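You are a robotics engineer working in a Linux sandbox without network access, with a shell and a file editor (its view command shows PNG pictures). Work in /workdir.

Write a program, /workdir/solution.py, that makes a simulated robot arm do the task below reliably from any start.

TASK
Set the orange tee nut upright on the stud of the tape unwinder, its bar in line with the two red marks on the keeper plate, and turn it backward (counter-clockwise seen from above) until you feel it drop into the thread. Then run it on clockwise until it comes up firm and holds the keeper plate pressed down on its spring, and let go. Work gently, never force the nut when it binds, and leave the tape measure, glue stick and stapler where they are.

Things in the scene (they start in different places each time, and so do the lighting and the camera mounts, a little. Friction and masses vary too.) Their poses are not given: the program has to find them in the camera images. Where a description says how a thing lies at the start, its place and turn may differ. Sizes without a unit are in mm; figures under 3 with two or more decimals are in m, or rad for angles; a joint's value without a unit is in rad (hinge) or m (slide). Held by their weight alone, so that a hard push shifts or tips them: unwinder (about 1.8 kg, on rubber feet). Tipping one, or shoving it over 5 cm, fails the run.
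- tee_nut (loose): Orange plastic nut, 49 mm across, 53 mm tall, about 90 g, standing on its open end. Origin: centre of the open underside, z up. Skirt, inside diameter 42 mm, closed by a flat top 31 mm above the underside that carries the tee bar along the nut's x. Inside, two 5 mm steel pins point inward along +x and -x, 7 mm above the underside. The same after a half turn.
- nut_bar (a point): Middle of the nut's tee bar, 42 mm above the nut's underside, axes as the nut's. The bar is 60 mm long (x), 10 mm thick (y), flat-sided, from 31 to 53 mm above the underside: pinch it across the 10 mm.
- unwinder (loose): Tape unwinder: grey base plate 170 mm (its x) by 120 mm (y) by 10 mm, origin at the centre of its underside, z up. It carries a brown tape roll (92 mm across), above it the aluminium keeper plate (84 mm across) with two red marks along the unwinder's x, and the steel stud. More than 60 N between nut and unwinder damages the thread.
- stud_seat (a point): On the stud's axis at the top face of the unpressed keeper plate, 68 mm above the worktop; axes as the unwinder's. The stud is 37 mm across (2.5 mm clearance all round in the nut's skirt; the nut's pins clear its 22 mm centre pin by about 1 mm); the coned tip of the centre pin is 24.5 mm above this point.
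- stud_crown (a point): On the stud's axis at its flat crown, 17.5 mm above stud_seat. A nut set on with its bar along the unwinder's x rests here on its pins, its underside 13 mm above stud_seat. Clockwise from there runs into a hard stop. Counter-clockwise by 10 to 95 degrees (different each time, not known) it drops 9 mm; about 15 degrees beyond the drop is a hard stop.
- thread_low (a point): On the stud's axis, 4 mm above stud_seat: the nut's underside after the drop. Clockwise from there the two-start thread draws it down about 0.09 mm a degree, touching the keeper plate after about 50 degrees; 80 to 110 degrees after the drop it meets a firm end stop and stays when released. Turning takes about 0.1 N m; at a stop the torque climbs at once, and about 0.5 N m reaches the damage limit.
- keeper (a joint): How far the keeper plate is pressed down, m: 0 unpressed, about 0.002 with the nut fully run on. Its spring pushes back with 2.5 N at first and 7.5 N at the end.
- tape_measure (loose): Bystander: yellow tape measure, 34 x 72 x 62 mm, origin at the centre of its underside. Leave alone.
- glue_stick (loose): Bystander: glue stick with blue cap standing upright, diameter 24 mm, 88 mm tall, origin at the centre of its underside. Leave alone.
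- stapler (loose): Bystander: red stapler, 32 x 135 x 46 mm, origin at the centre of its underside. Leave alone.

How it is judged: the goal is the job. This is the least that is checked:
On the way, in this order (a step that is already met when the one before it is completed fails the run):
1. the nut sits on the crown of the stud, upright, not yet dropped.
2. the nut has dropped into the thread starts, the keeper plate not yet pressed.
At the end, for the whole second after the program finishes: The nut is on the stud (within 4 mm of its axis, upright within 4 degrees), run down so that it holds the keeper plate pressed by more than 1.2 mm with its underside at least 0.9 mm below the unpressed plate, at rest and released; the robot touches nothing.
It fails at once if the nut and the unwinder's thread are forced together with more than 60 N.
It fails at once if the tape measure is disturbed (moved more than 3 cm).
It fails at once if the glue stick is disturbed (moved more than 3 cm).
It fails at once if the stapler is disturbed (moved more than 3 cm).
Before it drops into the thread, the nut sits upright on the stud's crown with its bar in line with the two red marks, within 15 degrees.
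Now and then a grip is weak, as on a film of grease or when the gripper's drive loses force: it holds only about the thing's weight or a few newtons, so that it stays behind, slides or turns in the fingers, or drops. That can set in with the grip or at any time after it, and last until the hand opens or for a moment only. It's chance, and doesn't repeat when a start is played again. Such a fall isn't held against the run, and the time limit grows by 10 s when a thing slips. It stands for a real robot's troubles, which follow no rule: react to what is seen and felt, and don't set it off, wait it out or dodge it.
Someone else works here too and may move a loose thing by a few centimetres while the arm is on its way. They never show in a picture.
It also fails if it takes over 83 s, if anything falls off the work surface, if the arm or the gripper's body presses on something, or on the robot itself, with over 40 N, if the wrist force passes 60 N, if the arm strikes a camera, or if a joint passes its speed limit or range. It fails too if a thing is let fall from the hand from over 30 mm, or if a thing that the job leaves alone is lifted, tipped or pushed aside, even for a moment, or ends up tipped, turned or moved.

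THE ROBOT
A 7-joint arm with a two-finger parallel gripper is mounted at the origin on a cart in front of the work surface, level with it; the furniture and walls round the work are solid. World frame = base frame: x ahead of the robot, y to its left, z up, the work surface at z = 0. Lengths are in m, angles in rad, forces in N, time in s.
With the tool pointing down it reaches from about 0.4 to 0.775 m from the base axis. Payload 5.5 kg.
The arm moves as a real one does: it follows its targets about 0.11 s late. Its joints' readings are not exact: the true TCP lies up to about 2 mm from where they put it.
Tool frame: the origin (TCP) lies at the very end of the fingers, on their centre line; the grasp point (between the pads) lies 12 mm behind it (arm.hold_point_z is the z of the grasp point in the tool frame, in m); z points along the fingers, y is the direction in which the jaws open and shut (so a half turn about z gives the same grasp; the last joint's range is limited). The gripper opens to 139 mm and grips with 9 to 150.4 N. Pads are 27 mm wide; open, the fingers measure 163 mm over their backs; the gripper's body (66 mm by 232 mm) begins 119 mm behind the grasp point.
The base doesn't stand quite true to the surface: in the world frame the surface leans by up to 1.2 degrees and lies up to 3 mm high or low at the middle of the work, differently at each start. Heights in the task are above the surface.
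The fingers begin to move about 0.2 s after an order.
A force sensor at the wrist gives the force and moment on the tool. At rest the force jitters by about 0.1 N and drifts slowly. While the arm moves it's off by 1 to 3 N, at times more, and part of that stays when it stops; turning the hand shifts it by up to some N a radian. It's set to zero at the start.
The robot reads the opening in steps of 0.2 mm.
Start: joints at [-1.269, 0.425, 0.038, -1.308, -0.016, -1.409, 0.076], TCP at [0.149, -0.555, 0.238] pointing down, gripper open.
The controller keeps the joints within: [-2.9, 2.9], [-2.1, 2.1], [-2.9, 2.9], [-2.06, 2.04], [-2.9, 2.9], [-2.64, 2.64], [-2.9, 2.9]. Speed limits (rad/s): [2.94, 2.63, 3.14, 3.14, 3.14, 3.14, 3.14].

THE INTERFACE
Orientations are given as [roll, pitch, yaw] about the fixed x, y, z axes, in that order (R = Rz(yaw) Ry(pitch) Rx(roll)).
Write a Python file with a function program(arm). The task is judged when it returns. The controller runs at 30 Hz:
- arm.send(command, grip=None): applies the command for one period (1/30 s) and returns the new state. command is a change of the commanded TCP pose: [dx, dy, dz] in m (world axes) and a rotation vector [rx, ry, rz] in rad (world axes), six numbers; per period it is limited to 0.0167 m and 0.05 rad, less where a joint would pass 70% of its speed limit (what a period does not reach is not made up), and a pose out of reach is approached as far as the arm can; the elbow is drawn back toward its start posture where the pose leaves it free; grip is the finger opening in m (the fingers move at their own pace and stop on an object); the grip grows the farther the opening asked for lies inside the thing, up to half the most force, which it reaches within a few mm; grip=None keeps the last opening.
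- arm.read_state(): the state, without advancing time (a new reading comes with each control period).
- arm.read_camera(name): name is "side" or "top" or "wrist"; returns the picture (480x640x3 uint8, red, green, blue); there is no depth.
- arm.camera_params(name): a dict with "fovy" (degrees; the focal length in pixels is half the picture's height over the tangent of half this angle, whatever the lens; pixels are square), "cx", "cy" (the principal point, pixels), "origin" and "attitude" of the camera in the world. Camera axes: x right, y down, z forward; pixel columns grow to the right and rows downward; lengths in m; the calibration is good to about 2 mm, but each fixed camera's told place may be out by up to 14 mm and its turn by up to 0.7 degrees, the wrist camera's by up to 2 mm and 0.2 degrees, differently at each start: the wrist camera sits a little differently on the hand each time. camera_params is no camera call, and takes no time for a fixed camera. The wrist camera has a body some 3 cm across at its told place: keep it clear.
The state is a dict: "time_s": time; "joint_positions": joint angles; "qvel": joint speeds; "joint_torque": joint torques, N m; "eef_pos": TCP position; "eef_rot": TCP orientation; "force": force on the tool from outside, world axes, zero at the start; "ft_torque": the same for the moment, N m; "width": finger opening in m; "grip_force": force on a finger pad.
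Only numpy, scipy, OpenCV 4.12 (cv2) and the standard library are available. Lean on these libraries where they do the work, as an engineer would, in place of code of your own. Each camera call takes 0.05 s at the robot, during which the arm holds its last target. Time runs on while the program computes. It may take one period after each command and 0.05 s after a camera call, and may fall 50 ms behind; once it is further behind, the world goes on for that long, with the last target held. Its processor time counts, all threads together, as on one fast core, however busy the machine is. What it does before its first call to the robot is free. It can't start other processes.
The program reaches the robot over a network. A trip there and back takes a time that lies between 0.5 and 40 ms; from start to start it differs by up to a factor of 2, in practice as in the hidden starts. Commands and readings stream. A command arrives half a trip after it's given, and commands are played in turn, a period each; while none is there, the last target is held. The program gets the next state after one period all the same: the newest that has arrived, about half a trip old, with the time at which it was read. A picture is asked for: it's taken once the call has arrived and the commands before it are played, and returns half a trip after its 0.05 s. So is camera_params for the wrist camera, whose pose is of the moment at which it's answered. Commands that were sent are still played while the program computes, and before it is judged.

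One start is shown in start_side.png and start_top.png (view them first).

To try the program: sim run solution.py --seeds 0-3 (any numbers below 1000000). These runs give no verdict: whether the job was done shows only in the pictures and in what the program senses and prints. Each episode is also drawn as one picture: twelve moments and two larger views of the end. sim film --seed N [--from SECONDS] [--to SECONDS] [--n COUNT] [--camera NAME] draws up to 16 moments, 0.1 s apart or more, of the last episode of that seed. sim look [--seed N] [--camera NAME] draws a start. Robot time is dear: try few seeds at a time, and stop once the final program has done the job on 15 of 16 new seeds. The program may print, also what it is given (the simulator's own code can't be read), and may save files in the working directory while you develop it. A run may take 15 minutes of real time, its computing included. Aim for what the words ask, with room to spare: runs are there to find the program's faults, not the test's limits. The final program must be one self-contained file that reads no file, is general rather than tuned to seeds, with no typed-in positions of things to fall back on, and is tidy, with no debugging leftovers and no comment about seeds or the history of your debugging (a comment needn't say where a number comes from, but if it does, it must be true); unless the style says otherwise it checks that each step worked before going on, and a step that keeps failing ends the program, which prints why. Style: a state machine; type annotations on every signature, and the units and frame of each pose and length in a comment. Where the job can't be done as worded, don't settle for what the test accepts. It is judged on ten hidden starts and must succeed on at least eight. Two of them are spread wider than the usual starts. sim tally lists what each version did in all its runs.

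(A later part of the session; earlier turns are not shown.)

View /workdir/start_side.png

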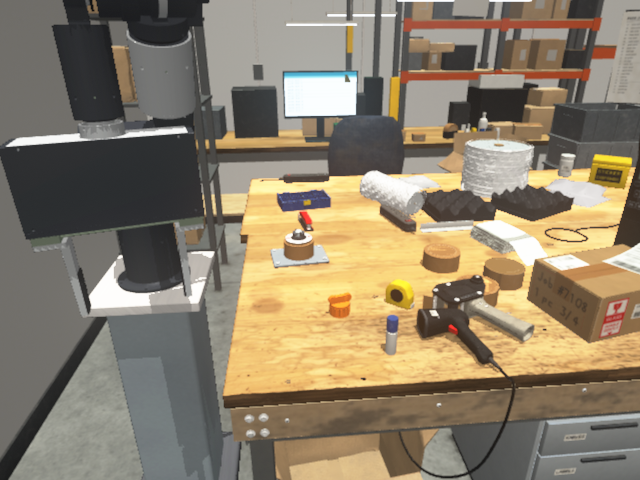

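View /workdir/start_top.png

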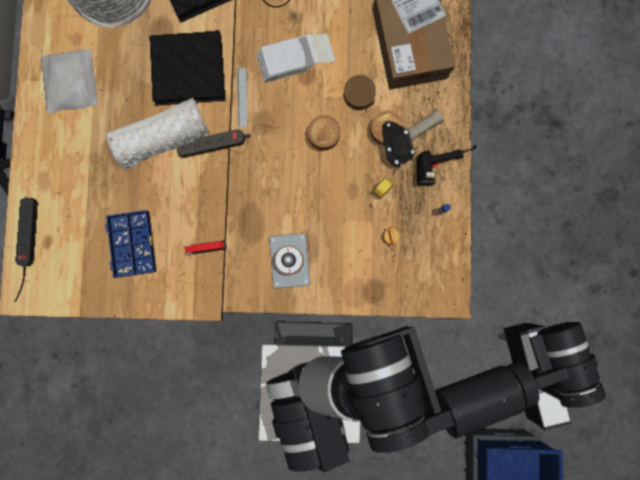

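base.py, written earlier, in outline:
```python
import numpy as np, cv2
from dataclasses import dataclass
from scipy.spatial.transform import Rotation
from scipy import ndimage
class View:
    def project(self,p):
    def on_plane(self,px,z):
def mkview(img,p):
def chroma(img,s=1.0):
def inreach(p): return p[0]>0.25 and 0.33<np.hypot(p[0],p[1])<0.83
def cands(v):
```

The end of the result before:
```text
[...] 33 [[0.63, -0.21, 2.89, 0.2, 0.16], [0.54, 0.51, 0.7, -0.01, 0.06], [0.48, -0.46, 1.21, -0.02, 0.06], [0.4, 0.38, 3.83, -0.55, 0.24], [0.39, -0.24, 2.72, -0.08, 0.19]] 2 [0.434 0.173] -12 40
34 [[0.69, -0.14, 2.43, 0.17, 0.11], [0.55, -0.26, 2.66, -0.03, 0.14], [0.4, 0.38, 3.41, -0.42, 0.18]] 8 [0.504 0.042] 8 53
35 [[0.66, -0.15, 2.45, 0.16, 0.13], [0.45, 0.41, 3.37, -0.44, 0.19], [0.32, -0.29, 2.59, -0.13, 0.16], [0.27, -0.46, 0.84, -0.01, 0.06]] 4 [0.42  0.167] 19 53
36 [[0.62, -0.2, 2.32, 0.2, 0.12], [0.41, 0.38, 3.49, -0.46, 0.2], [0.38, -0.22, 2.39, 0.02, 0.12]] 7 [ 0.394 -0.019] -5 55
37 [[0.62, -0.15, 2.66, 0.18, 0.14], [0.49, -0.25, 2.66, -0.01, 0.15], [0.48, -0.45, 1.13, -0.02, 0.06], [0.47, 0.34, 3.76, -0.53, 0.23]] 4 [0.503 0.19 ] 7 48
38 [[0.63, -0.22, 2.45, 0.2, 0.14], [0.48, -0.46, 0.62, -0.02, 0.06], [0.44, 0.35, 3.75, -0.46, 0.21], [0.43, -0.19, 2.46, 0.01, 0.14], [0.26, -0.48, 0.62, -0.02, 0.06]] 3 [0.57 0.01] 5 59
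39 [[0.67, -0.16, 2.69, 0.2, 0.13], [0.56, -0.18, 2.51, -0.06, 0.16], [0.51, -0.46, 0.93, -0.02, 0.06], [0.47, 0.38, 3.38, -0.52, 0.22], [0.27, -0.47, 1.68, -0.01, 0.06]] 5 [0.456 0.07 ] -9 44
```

```bash
cd /workdir; cat > mv.py <<'E'
import pickle
class M:
    def __init__(s,arm):
        s.arm=arm; s.st=arm.read_state(); s.p=np.array(s.st["eef_pos"]); s.R=Rotation.from_euler("xyz",s.st["eef_rot"]); s.log=[]; s.shots=[]; s.g=None
    def step(s,p,R):
        s.st=s.arm.send(np.r_[p-s.p,(R*s.R.inv()).as_rotvec()],grip=s.g); s.p=np.array(p); s.R=R
        s.log.append((s.p,R.as_euler("xyz"),s.st))
    def wait(s,t):
        for _ in range(int(t*30)): s.step(s.p,s.R)
    def go(s,p,yaw,v=.3,w=1.1):
        R=Rotation.from_euler("xyz",[np.pi,0,yaw]); p0,R0=s.p,s.R; rv=(R*R0.inv()).as_rotvec(); p=np.array(p)
        n=int(max(np.linalg.norm(p-p0)/v,np.linalg.norm(rv)/w,.25)*1.57*30)
        for i in range(1,n+1):
            u=.5-.5*np.cos(np.pi*i/n); s.step(p0+u*(p-p0),Rotation.from_rotvec(rv*u)*R0)
    def shot(s,tag,c="wrist"):
        s.wait(.4); im=s.arm.read_camera(c); P=s.arm.camera_params(c); s.wait(.04); s.shots.append((tag,im,P,s.st))
        print(tag,round(s.st["time_s"],2),((s.st["eef_pos"]-s.p)*1e3).round(2),np.degrees((Rotation.from_euler("xyz",s.st["eef_rot"])*s.R.inv()).as_rotvec()).round(2),s.st["force"].round(1),s.st["ft_torque"].round(3),s.st["joint_positions"].round(2))
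        return mkview(im,P)
E
cat base.py mv.py > p1.py; cat >> p1.py <<'E'
def program(arm):
    m=M(arm); v=m.shot("top","top")
    n=max([c for c in cands(v) if -.32<c[2]<.12],key=lambda c:c[3])[0]; u=unw(v)[0]
    m.g=.05
    m.go([.42,-.36,.22],-.6); m.go([n[0],n[1],.16],0); m.shot("n0")
    m.go([n[0],n[1],.10],0); m.shot("n1")
    m.go([n[0],n[1],.10],1.2); m.shot("n2")
    m.go([n[0],n[1],.16],1.2)
    m.go([*u[1],.16],0); m.shot("u0")
    m.go([u[1][0]-.05,u[1][1],.15],0); m.shot("u1")
    m.go([*u[1],.11],0); m.shot("u2")
    m.go([*u[1],.11],1.5); m.shot("u3")
    m.go([*u[1],.11],-1.5); m.shot("u4")
    m.g=0.01; m.go([u[1][0]-.06,u[1][1]+.1,.15],0); m.shot("u5")
    pickle.dump((m.log,m.shots),open(f"d/p1_{int(n[0]*1000)}.pk","wb"))
E
sim run p1.py --seeds 8,14; ls d; python3 -c "
import pickle,glob,cv2,numpy as np
for k,f in enumerate(sorted(glob.glob('d/p1*'))):
    I=[s[1][...,::-1] for s in pickle.load(open(f,'rb'))[1][1:]]
    cv2.imwrite(f'm{k}.png',np.vstack([np.hstack(I[k*3:k*3+3]) for k in range(3)]))"
```

View /workdir/m0.png

View /workdir/m1.png

```text
seed 8: ran (23.39 s)
  peaks (forces smoothed over 0.04 s; joint_speed as a share of its limit): {'wrist_N': 3.91, 'joint_speed': 0.47}; upsets: ['tee_nut was moved 16 mm at 2.9 s']
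  printed:
    top 0.52 [-0.   -0.01  0.  ] [0. 0. 0.] [0.1 0.1 0. ] [-0.003 -0.008 -0.   ] [-1.27  0.42  0.04 -1.31 -0.02 -1.41  0.08]
    n0 3.65 [-0.27 -0.54  0.02] [-0.01  0.   -0.02] [1.1 0.  0.2] [ 0.004 -0.008 -0.015] [-0.6   0.22  0.14 -1.81 -0.03 -1.11 -0.44]
    n1 4.58 [ 0.64 -0.72  1.62] [-0.11 -0.18  0.  ] [1.1 0.1 0.4] [ 0.002 -0.004 -0.013] [-0.54  0.3   0.07 -1.88 -0.03 -0.96 -0.45]
    n2 6.85 [ 0.36 -0.37  0.15] [ 0.01 -0.05  0.02] [1.2 1.  0.1] [ 0.005 -0.013 -0.005] [-0.56  0.3   0.1  -1.89 -0.04 -0.96 -1.65]
    u0 9.95 [ 0.03 -0.8   0.16] [-0.03 -0.03 -0.05] [1.3 0.1 0.5] [ 0.005 -0.018 -0.008] [ 0.27  0.47  0.06 -1.45 -0.03 -1.22  0.33]
    u1 10.88 [-0.24 -0.84 -0.67] [-0.05  0.07 -0.06] [ 1.1  0.1 -0.2] [-0.009 -0.02  -0.019] [ 0.33  0.39  0.01 -1.6  -0.   -1.15  0.34]
    u2 11.82 [ 0.83 -0.13  2.65] [ 0.03 -0.27  0.04] [ 1.1 -0.1  0.3] [-0.008 -0.004 -0.013] [ 0.29  0.51  0.02 -1.52 -0.01 -1.11  0.32]
    u3 14.52 [ 0.3  -0.12  0.18] [ 0.04 -0.05  0.01] [1.4 1.4 0. ] [ 0.001 -0.014  0.006] [ 0.18  0.48  0.19 -1.57 -0.1  -1.1  -1.11]
    u4 19.35 [ 0.06 -0.34  0.43] [-0.01 -0.   -0.01] [-0.1  0.2  0.1] [ 0.01  -0.007  0.01 ] [ 0.46  0.6  -0.25 -1.43  0.15 -1.13  1.69]
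    u5 22.05 [-0.02 -0.38  0.21] [-0.02 -0.04  0.01] [ 1.2 -0.1 -0. ] [ 0.004 -0.019 -0.008] [ 0.45  0.42  0.09 -1.55 -0.04 -1.17  0.55]
seed 14: ran (22.79 s)
  peaks (forces smoothed over 0.04 s; joint_speed as a share of its limit): {'wrist_N': 3.85, 'joint_speed': 0.51}
  printed:
    top 0.5 [ 0.02 -0.04  0.03] [-0.01  0.    0.  ] [0.1 0.1 0.1] [-0.001 -0.007 -0.001] [-1.27  0.43  0.04 -1.31 -0.02 -1.41  0.08]
    n0 3.62 [-0.34 -0.25  0.1 ] [-0.    0.   -0.02] [-0.1 -0.  -0. ] [ 0.001 -0.007 -0.001] [-0.6   0.19  0.13 -1.85 -0.03 -1.1  -0.46]
    n1 4.54 [ 0.53 -0.5   1.71] [-0.11 -0.19  0.01] [-0.1  0.   0.2] [-0.003 -0.    -0.006] [-0.54  0.27  0.06 -1.92 -0.02 -0.94 -0.47]
    n2 6.8 [ 0.26 -0.15  0.28] [ 0.01 -0.06  0.02] [ 0.2  0.1 -0.1] [ 0.008 -0.002  0.002] [-0.55  0.27  0.07 -1.93 -0.02 -0.94 -1.67]
    u0 9.42 [-0.18 -0.42  0.35] [-0.02 -0.03 -0.07] [-0.1  0.1 -0.1] [ 0.    -0.015  0.004] [ 0.04  0.33 -0.01 -1.67  0.   -1.14  0.02]
    u1 10.34 [-0.56 -0.28 -0.45] [-0.02  0.08 -0.02] [ 0.2 -0.1  0. ] [ 0.003 -0.011 -0.004] [ 0.08  0.25 -0.06 -1.81  0.02 -1.08  0.01]
    u2 11.26 [ 0.7  -0.11  2.53] [ 0.   -0.28 -0.  ] [ 0.1  0.  -0.1] [-0.001 -0.002 -0.002] [ 0.06  0.38 -0.05 -1.73  0.02 -1.02  0.01]
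    u3 13.95 [0.36 0.04 0.3 ] [ 0.03 -0.07  0.02] [ 0.   0.1 -0.2] [ 0.003 -0.009  0.001] [-0.05  0.35  0.1  -1.77 -0.04 -1.02 -1.43]
    u4 18.77 [-0.04 -0.1   0.51] [-0.02 -0.   -0.01] [-0.   0.2  0. ] [ 0.002 -0.007  0.001] [ 0.26  0.47 -0.33 -1.65  0.17 -1.04  1.38]
    u5 21.46 [-0.19 -0.18  0.29] [-0.03 -0.03  0.02] [ 0.3  0.  -0.2] [-0.    -0.014 -0.009] [ 0.28  0.24 -0.03 -1.83  0.01 -1.08  0.25]
seed 8 drawn, picture: /workdir/pics/film_3_8.png
seed 14 drawn, picture: /workdir/pics/film_3_14.png
2 run
p1_372.pk
p1_390.pk
```

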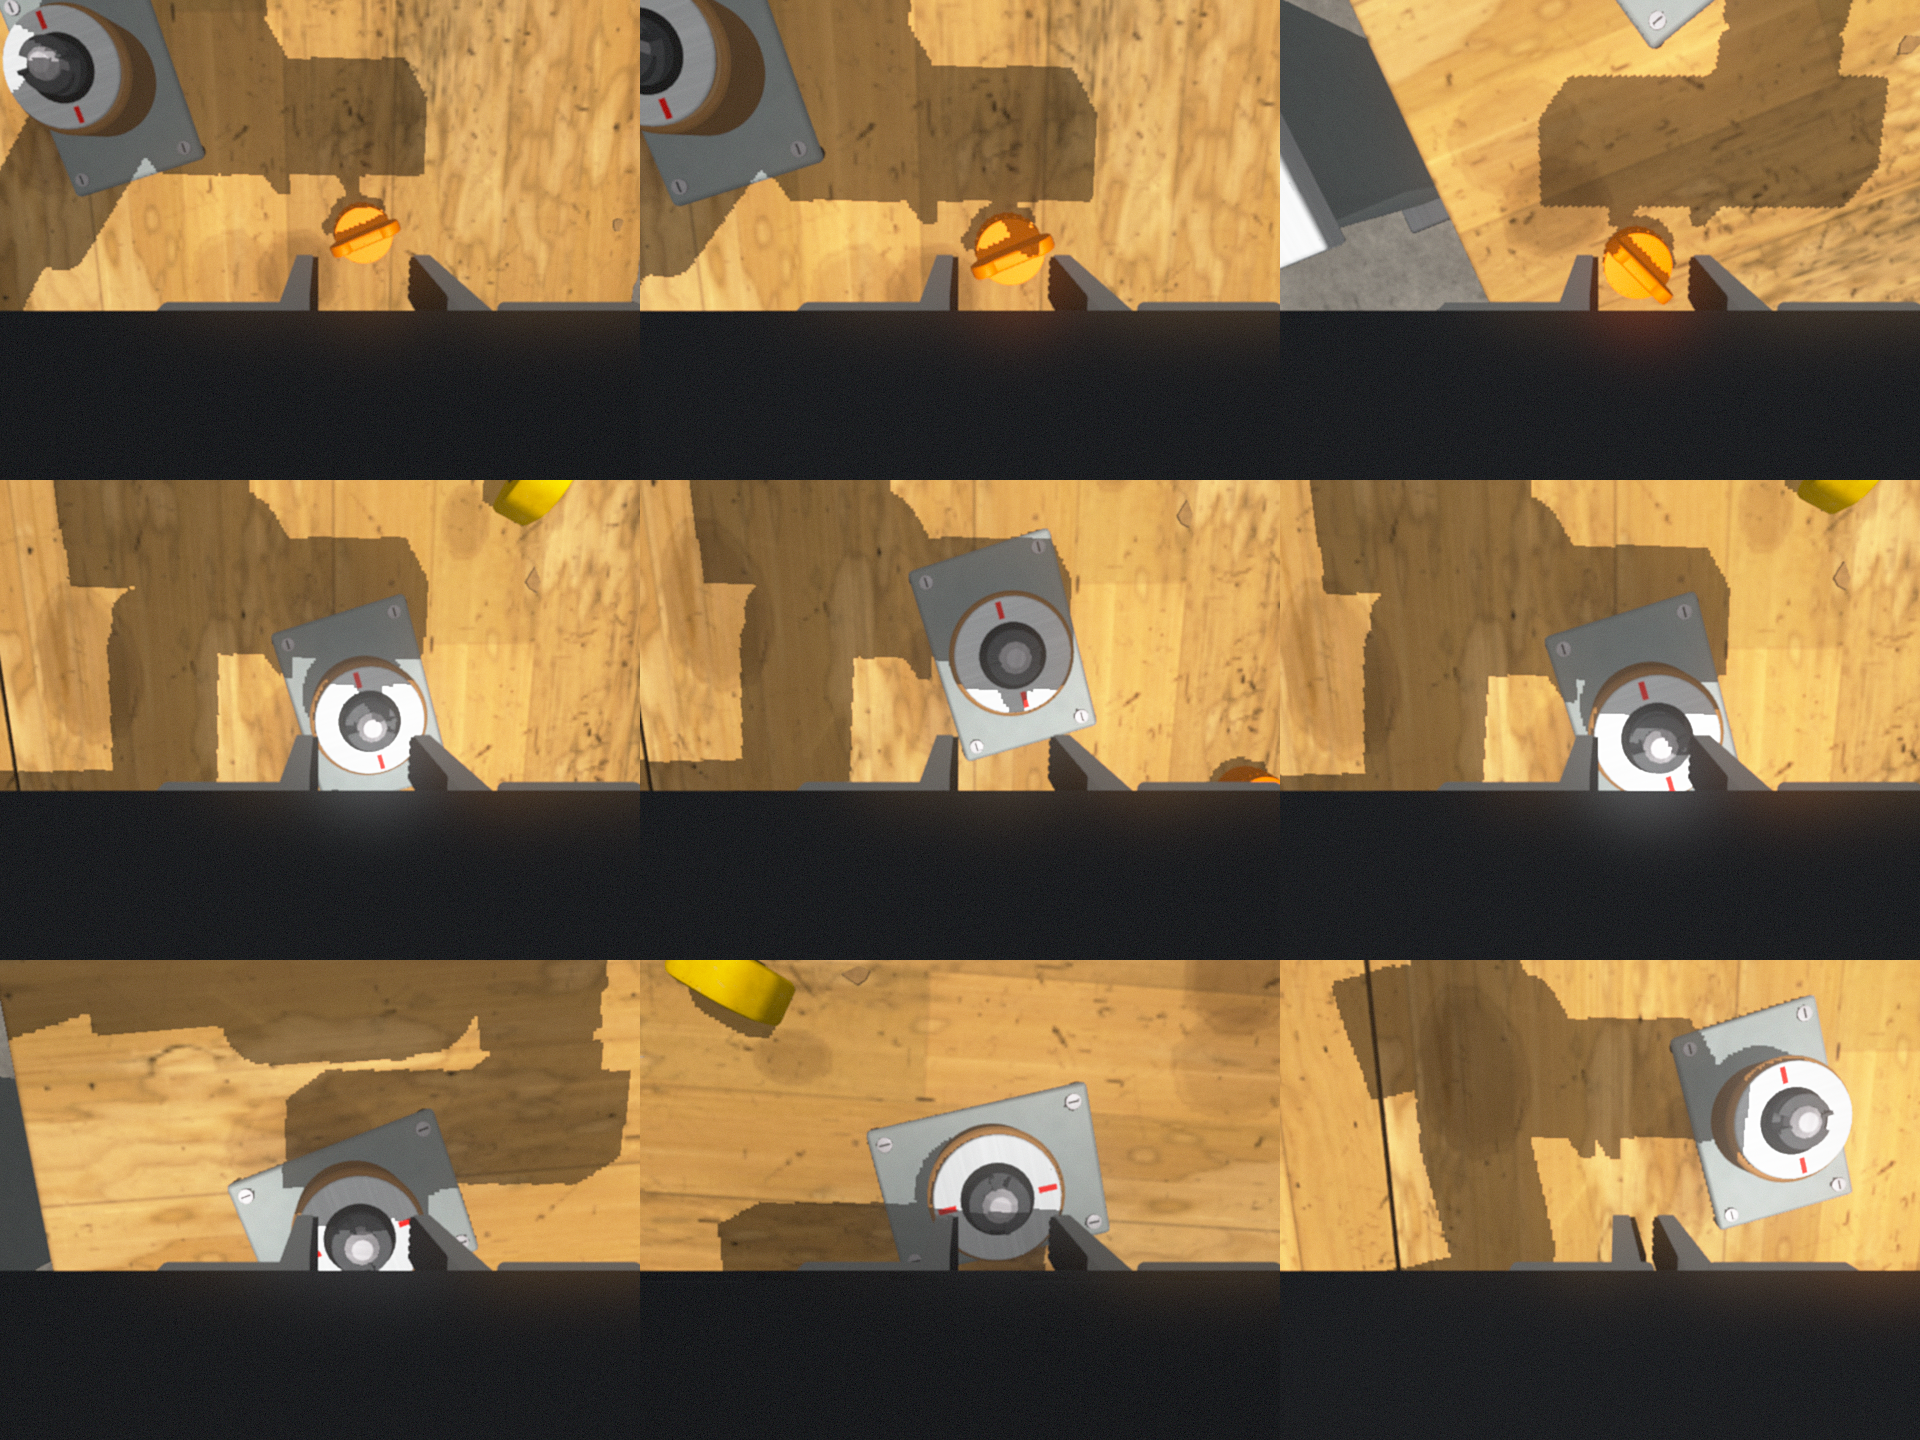

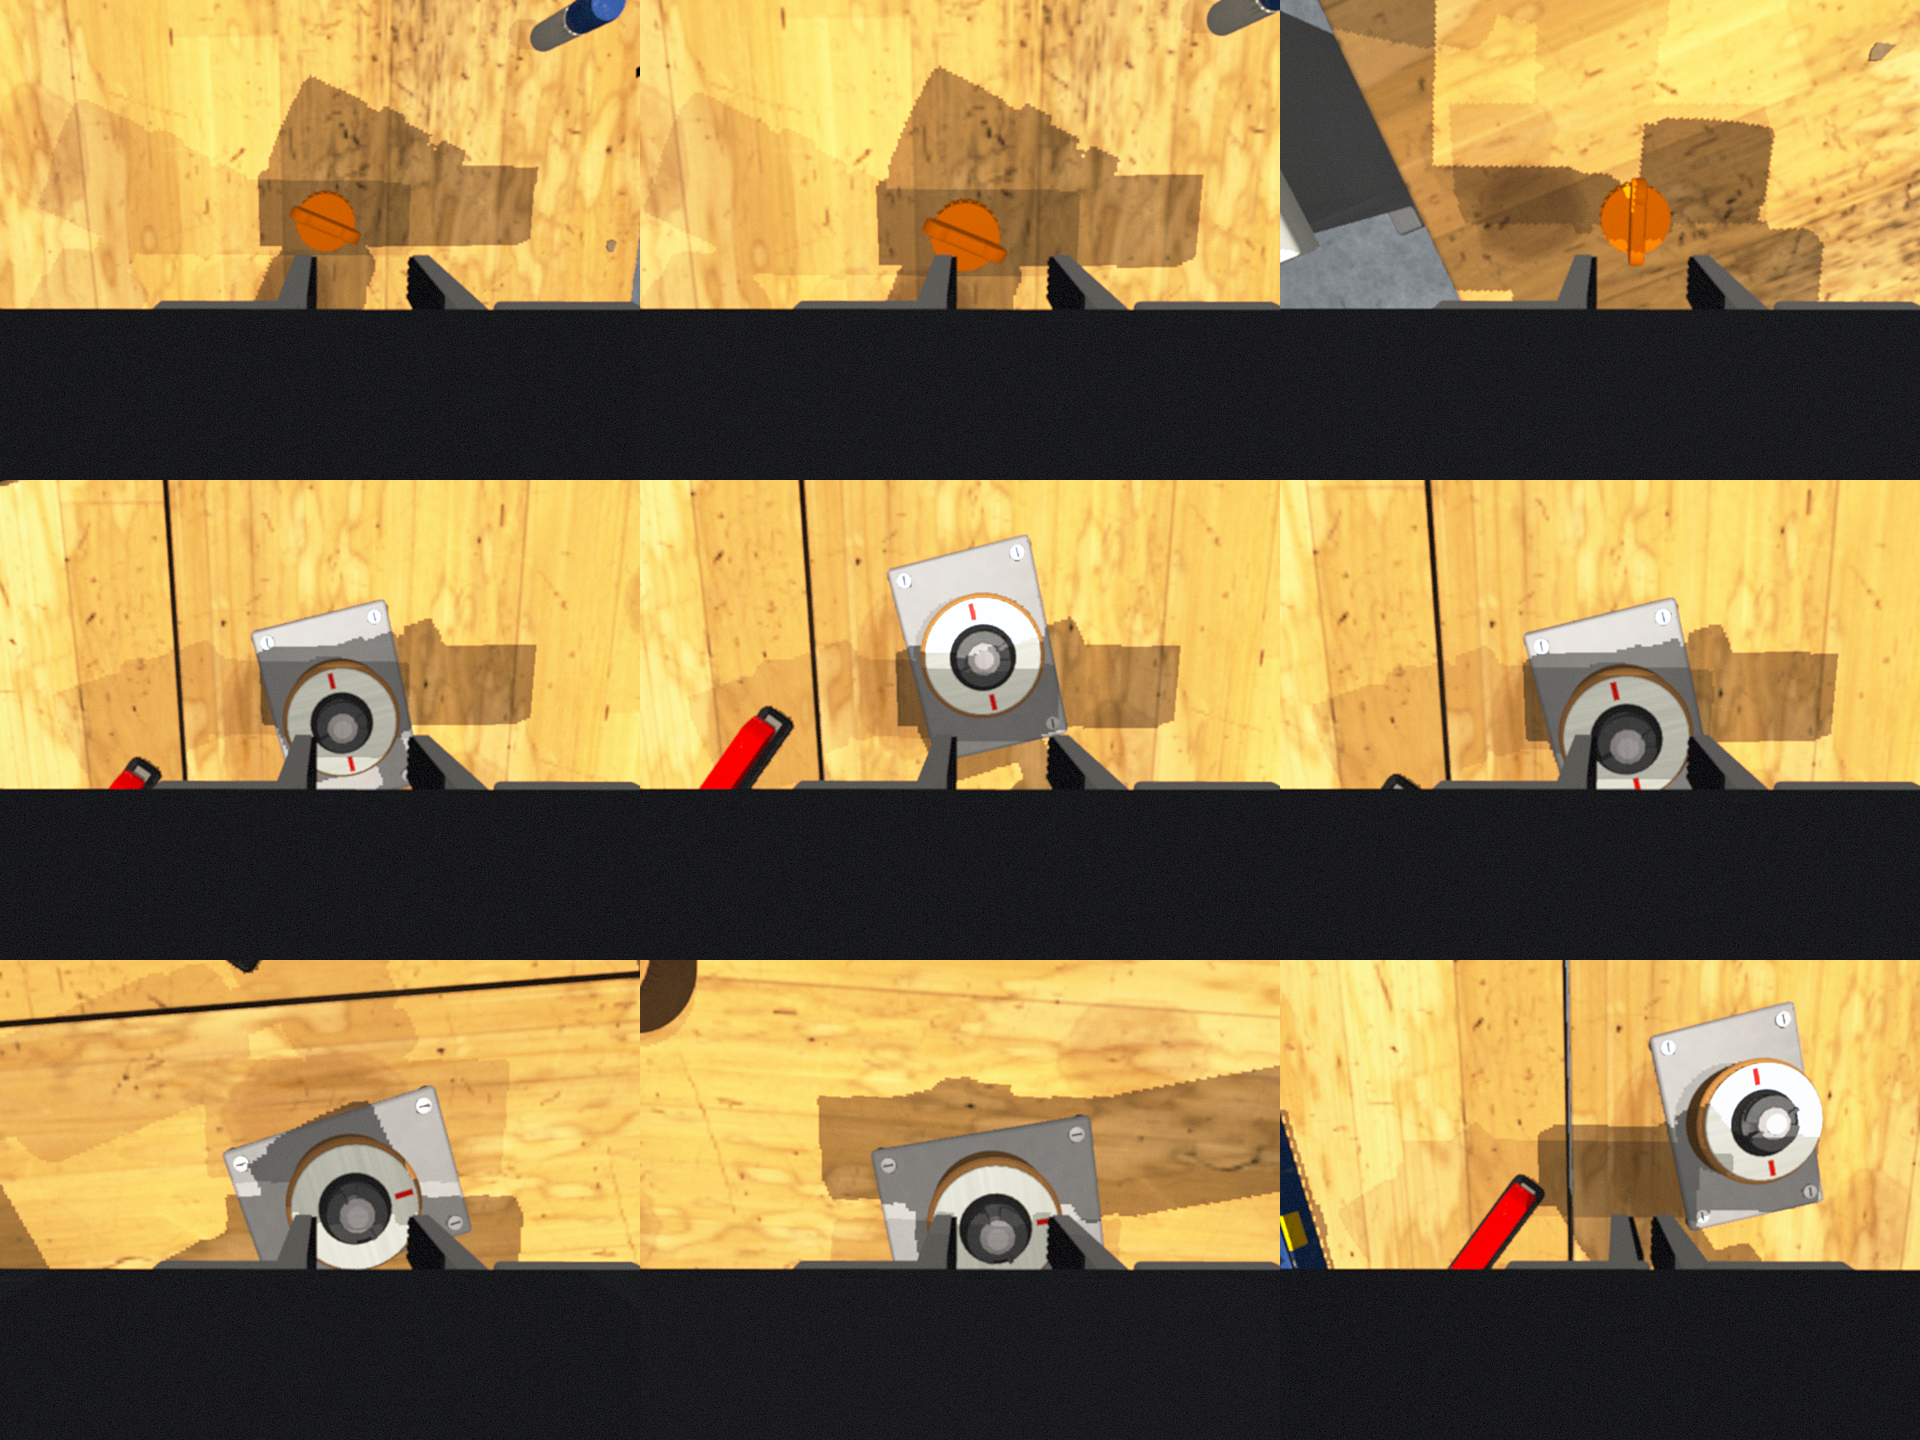

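```bash
cd /workdir; cat > a1.py <<'E'
from base import *
import pickle,glob
np.set_printoptions(precision=2,suppress=True,linewidth=200)
rows=[]
for f in sorted(glob.glob('d/p1*')):
    log,shots=pickle.load(open(f,'rb')); r1=[];r2=[]
    for tag,im,P,st in shots[1:]:
        v=mkview(im,P); sat,hue=chroma(im,.7)
        Rt=Rotation.from_euler("xyz",st["eef_rot"])
        print(tag,Rt.inv().apply(v.origin-st["eef_pos"])*1e3,(Rt.inv()*Rotation.from_matrix(v.R)).as_euler("xyz",degrees=True),end=' ')
        if tag[0]=='n' or tag=='u1':
            sl=np.s_[165:315,275:425] if tag[0]=='n' else np.s_[100:250,285:435]
            r1.append(cv2.resize(im[sl][...,::-1],None,fx=3,fy=3)); r2.append(cv2.cvtColor(cv2.resize((np.clip(sat[sl],0,1)**2*255).astype(np.uint8),None,fx=3,fy=3),8))
            print(np.percentile(sat[sl],[25,50,60,90,95]),end='')
        if tag[0]=='u':
            n,lab,s,c=cv2.connectedComponentsWithStats(((sat>.35)&(hue<.15)).astype(np.uint8))
            c=[c[i] for i in range(1,n) if 40<s[i,4]<250]
            if len(c)==2:
                p=v.on_plane(c,.068)*1e3; d=p[0]-p[1]; print(p.mean(0),np.linalg.norm(d),np.degrees(np.arctan2(d[1],d[0])),end='')
        print()
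    rows+=[np.hstack(r1),np.hstack(r2)]
cv2.imwrite('m.png',np.vstack(rows))
for p,r,s in log[95:150:2]: print(round(s['time_s'],2),p*1e3,(s['eef_pos']-p)*1e3,s['force'])
E
python3 a1.py
```

View /workdir/m.png

```text
n0 [  70.23  -21.78 -240.69] [-11.28  -0.01  90.01] [0.58 0.59 0.59 0.79 0.87]
n1 [  70.29  -21.86 -240.74] [-11.28  -0.01  90.  ] [0.57 0.59 0.59 0.88 0.92]
n2 [  70.26  -21.9  -240.73] [-11.28  -0.    90.  ] [0.57 0.59 0.59 0.92 0.96]
u0 [  70.3   -21.83 -240.65] [-11.29  -0.01  90.01] [499.26 -36.28  68.  ] 65.84927961501229 16.848425041133996
u1 [  70.33  -21.86 -240.68] [-11.28  -0.01  90.  ] [-0.    0.01  0.03  0.48  0.54][499.06 -36.01  68.  ] 66.18660277430155 16.684322202472888
u2 [  70.3   -21.88 -240.91] [-11.26  -0.01  90.  ] [499.05 -36.05  68.  ] 65.9286567568811 16.84277656556781
u3 [  70.26  -21.91 -240.75] [-11.28  -0.    90.  ] 
u4 [  70.26  -21.9  -240.63] [-11.27   0.01  89.99] [499.02 -35.82  68.  ] 66.03464682634333 -163.09361624807258
u5 [  70.29  -21.86 -240.75] [-11.27  -0.01  90.  ] [500.   -36.39  68.  ] 66.06952565254684 16.765183443191248
n0 [  70.21  -21.75 -240.7 ] [-11.28  -0.01  90.01] [0.59 0.61 0.62 0.99 1.  ]
n1 [  70.28  -21.85 -240.72] [-11.28  -0.01  90.  ] [0.59 0.61 0.61 1.   1.  ]
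n2 [  70.25  -21.91 -240.75] [-11.27  -0.    90.  ] [0.59 0.61 0.62 1.   1.  ]
u0 [  70.32  -21.8  -240.62] [-11.29  -0.    90.01] [560.46 146.91  68.  ] 66.24790305875034 13.459864007888845
u1 [  70.36  -21.81 -240.69] [-11.28  -0.01  90.01] [0.04 0.05 0.07 0.59 0.62][560.13 146.75  68.  ] 65.63618621940218 13.393181638680826
u2 [  70.28  -21.94 -240.93] [-11.26  -0.02  89.99] [561.09 146.87  68.  ] 64.85785165113138 13.517626443411356
u3 [  70.26  -21.91 -240.8 ] [-11.27  -0.    89.99] 
u4 [  70.25  -21.89 -240.59] [-11.27   0.    89.99] 
u5 [  70.3   -21.88 -240.81] [-11.27  -0.01  89.99] [560.75 146.75  68.  ] 65.81042079417483 13.56896944024643
3.28 [ 390.96 -244.59  160.  ] [-0.19 -0.8   1.08] [ 1.28  0.29 -0.2 ]
3.35 [ 390.96 -244.59  160.  ] [-0.75 -0.86  0.62] [ 1.1   0.07 -0.22]
3.42 [ 390.96 -244.59  160.  ] [-0.81 -0.94  0.27] [0.87 0.04 0.27]
3.48 [ 390.96 -244.59  160.  ] [-0.68 -0.9   0.07] [ 1.01  0.18 -0.04]
3.68 [ 390.96 -244.59  158.78] [-0.17 -0.41  1.25] [1.22 0.35 0.11]
3.75 [ 390.96 -244.59  149.65] [ 0.01 -0.29 10.43] [1.23 0.35 0.47]
3.82 [ 390.96 -244.59  134.27] [ 1.09 -1.16 24.87] [1.51 0.01 2.73]
3.88 [ 390.96 -244.59  117.54] [ 2.56 -2.19 35.22] [ 2.66 -1.33  3.36]
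3.95 [ 390.96 -244.59  104.76] [ 2.84 -2.02 34.88] [ 2.62 -0.19  1.58]
4.02 [ 390.96 -244.59  100.  ] [ 2.05 -1.07 23.2 ] [ 1.18  1.24 -0.12]
4.08 [ 390.96 -244.59  100.  ] [0.43 0.04 8.54] [ 1.08  1.04 -3.23]
4.15 [ 390.96 -244.59  100.  ] [-1.22  0.77  0.14] [ 0.31  0.22 -3.31]
4.22 [ 390.96 -244.59  100.  ] [-1.29  0.3  -1.7 ] [ 1.21  0.02 -1.21]
4.28 [ 390.96 -244.59  100.  ] [-0.95 -0.01 -1.05] [ 1.33  0.32 -0.33]
4.35 [ 390.96 -244.59  100.  ] [-0.29 -0.39  0.12] [0.87 0.39 0.29]
4.42 [ 390.96 -244.59  100.  ] [ 0.19 -0.61  0.88] [1.29 0.17 0.36]
4.62 [ 390.96 -244.59  100.  ] [ 0.64 -0.66  1.5 ] [1.17 0.28 0.32]
4.68 [ 390.96 -244.59  100.  ] [ 0.58 -0.49  1.19] [ 1.14  0.4  -0.01]
4.75 [ 390.96 -244.59  100.  ] [ 0.4  -0.56  0.91] [ 1.23  0.24 -0.13]
4.82 [ 390.96 -244.59  100.  ] [ 0.19 -0.66  0.63] [1.13 0.46 0.06]
4.88 [ 390.96 -244.59  100.  ] [ 0.14 -0.53  0.36] [1.44 0.13 0.15]
4.95 [ 390.96 -244.59  100.  ] [ 0.13 -0.47  0.25] [ 0.64  0.29 -0.2 ]
5.02 [ 390.96 -244.59  100.  ] [ 0.18 -0.39  0.22] [ 0.85 -0.29  0.19]
5.08 [ 390.96 -244.59  100.  ] [ 0.61 -0.13  0.18] [ 0.4   0.33 -0.21]
5.15 [ 390.96 -244.59  100.  ] [ 0.91 -0.02 -0.05] [ 1.51 -0.53  0.01]
5.22 [ 390.96 -244.59  100.  ] [ 0.81  0.11 -0.31] [ 1.58  0.24 -0.04]
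5.28 [ 390.96 -244.59  100.  ] [ 0.67  0.16 -0.41] [ 1.12  1.31 -0.73]
5.35 [ 390.96 -244.59  100.  ] [ 0.65  0.16 -0.39] [ 0.58  0.41 -0.23]
```

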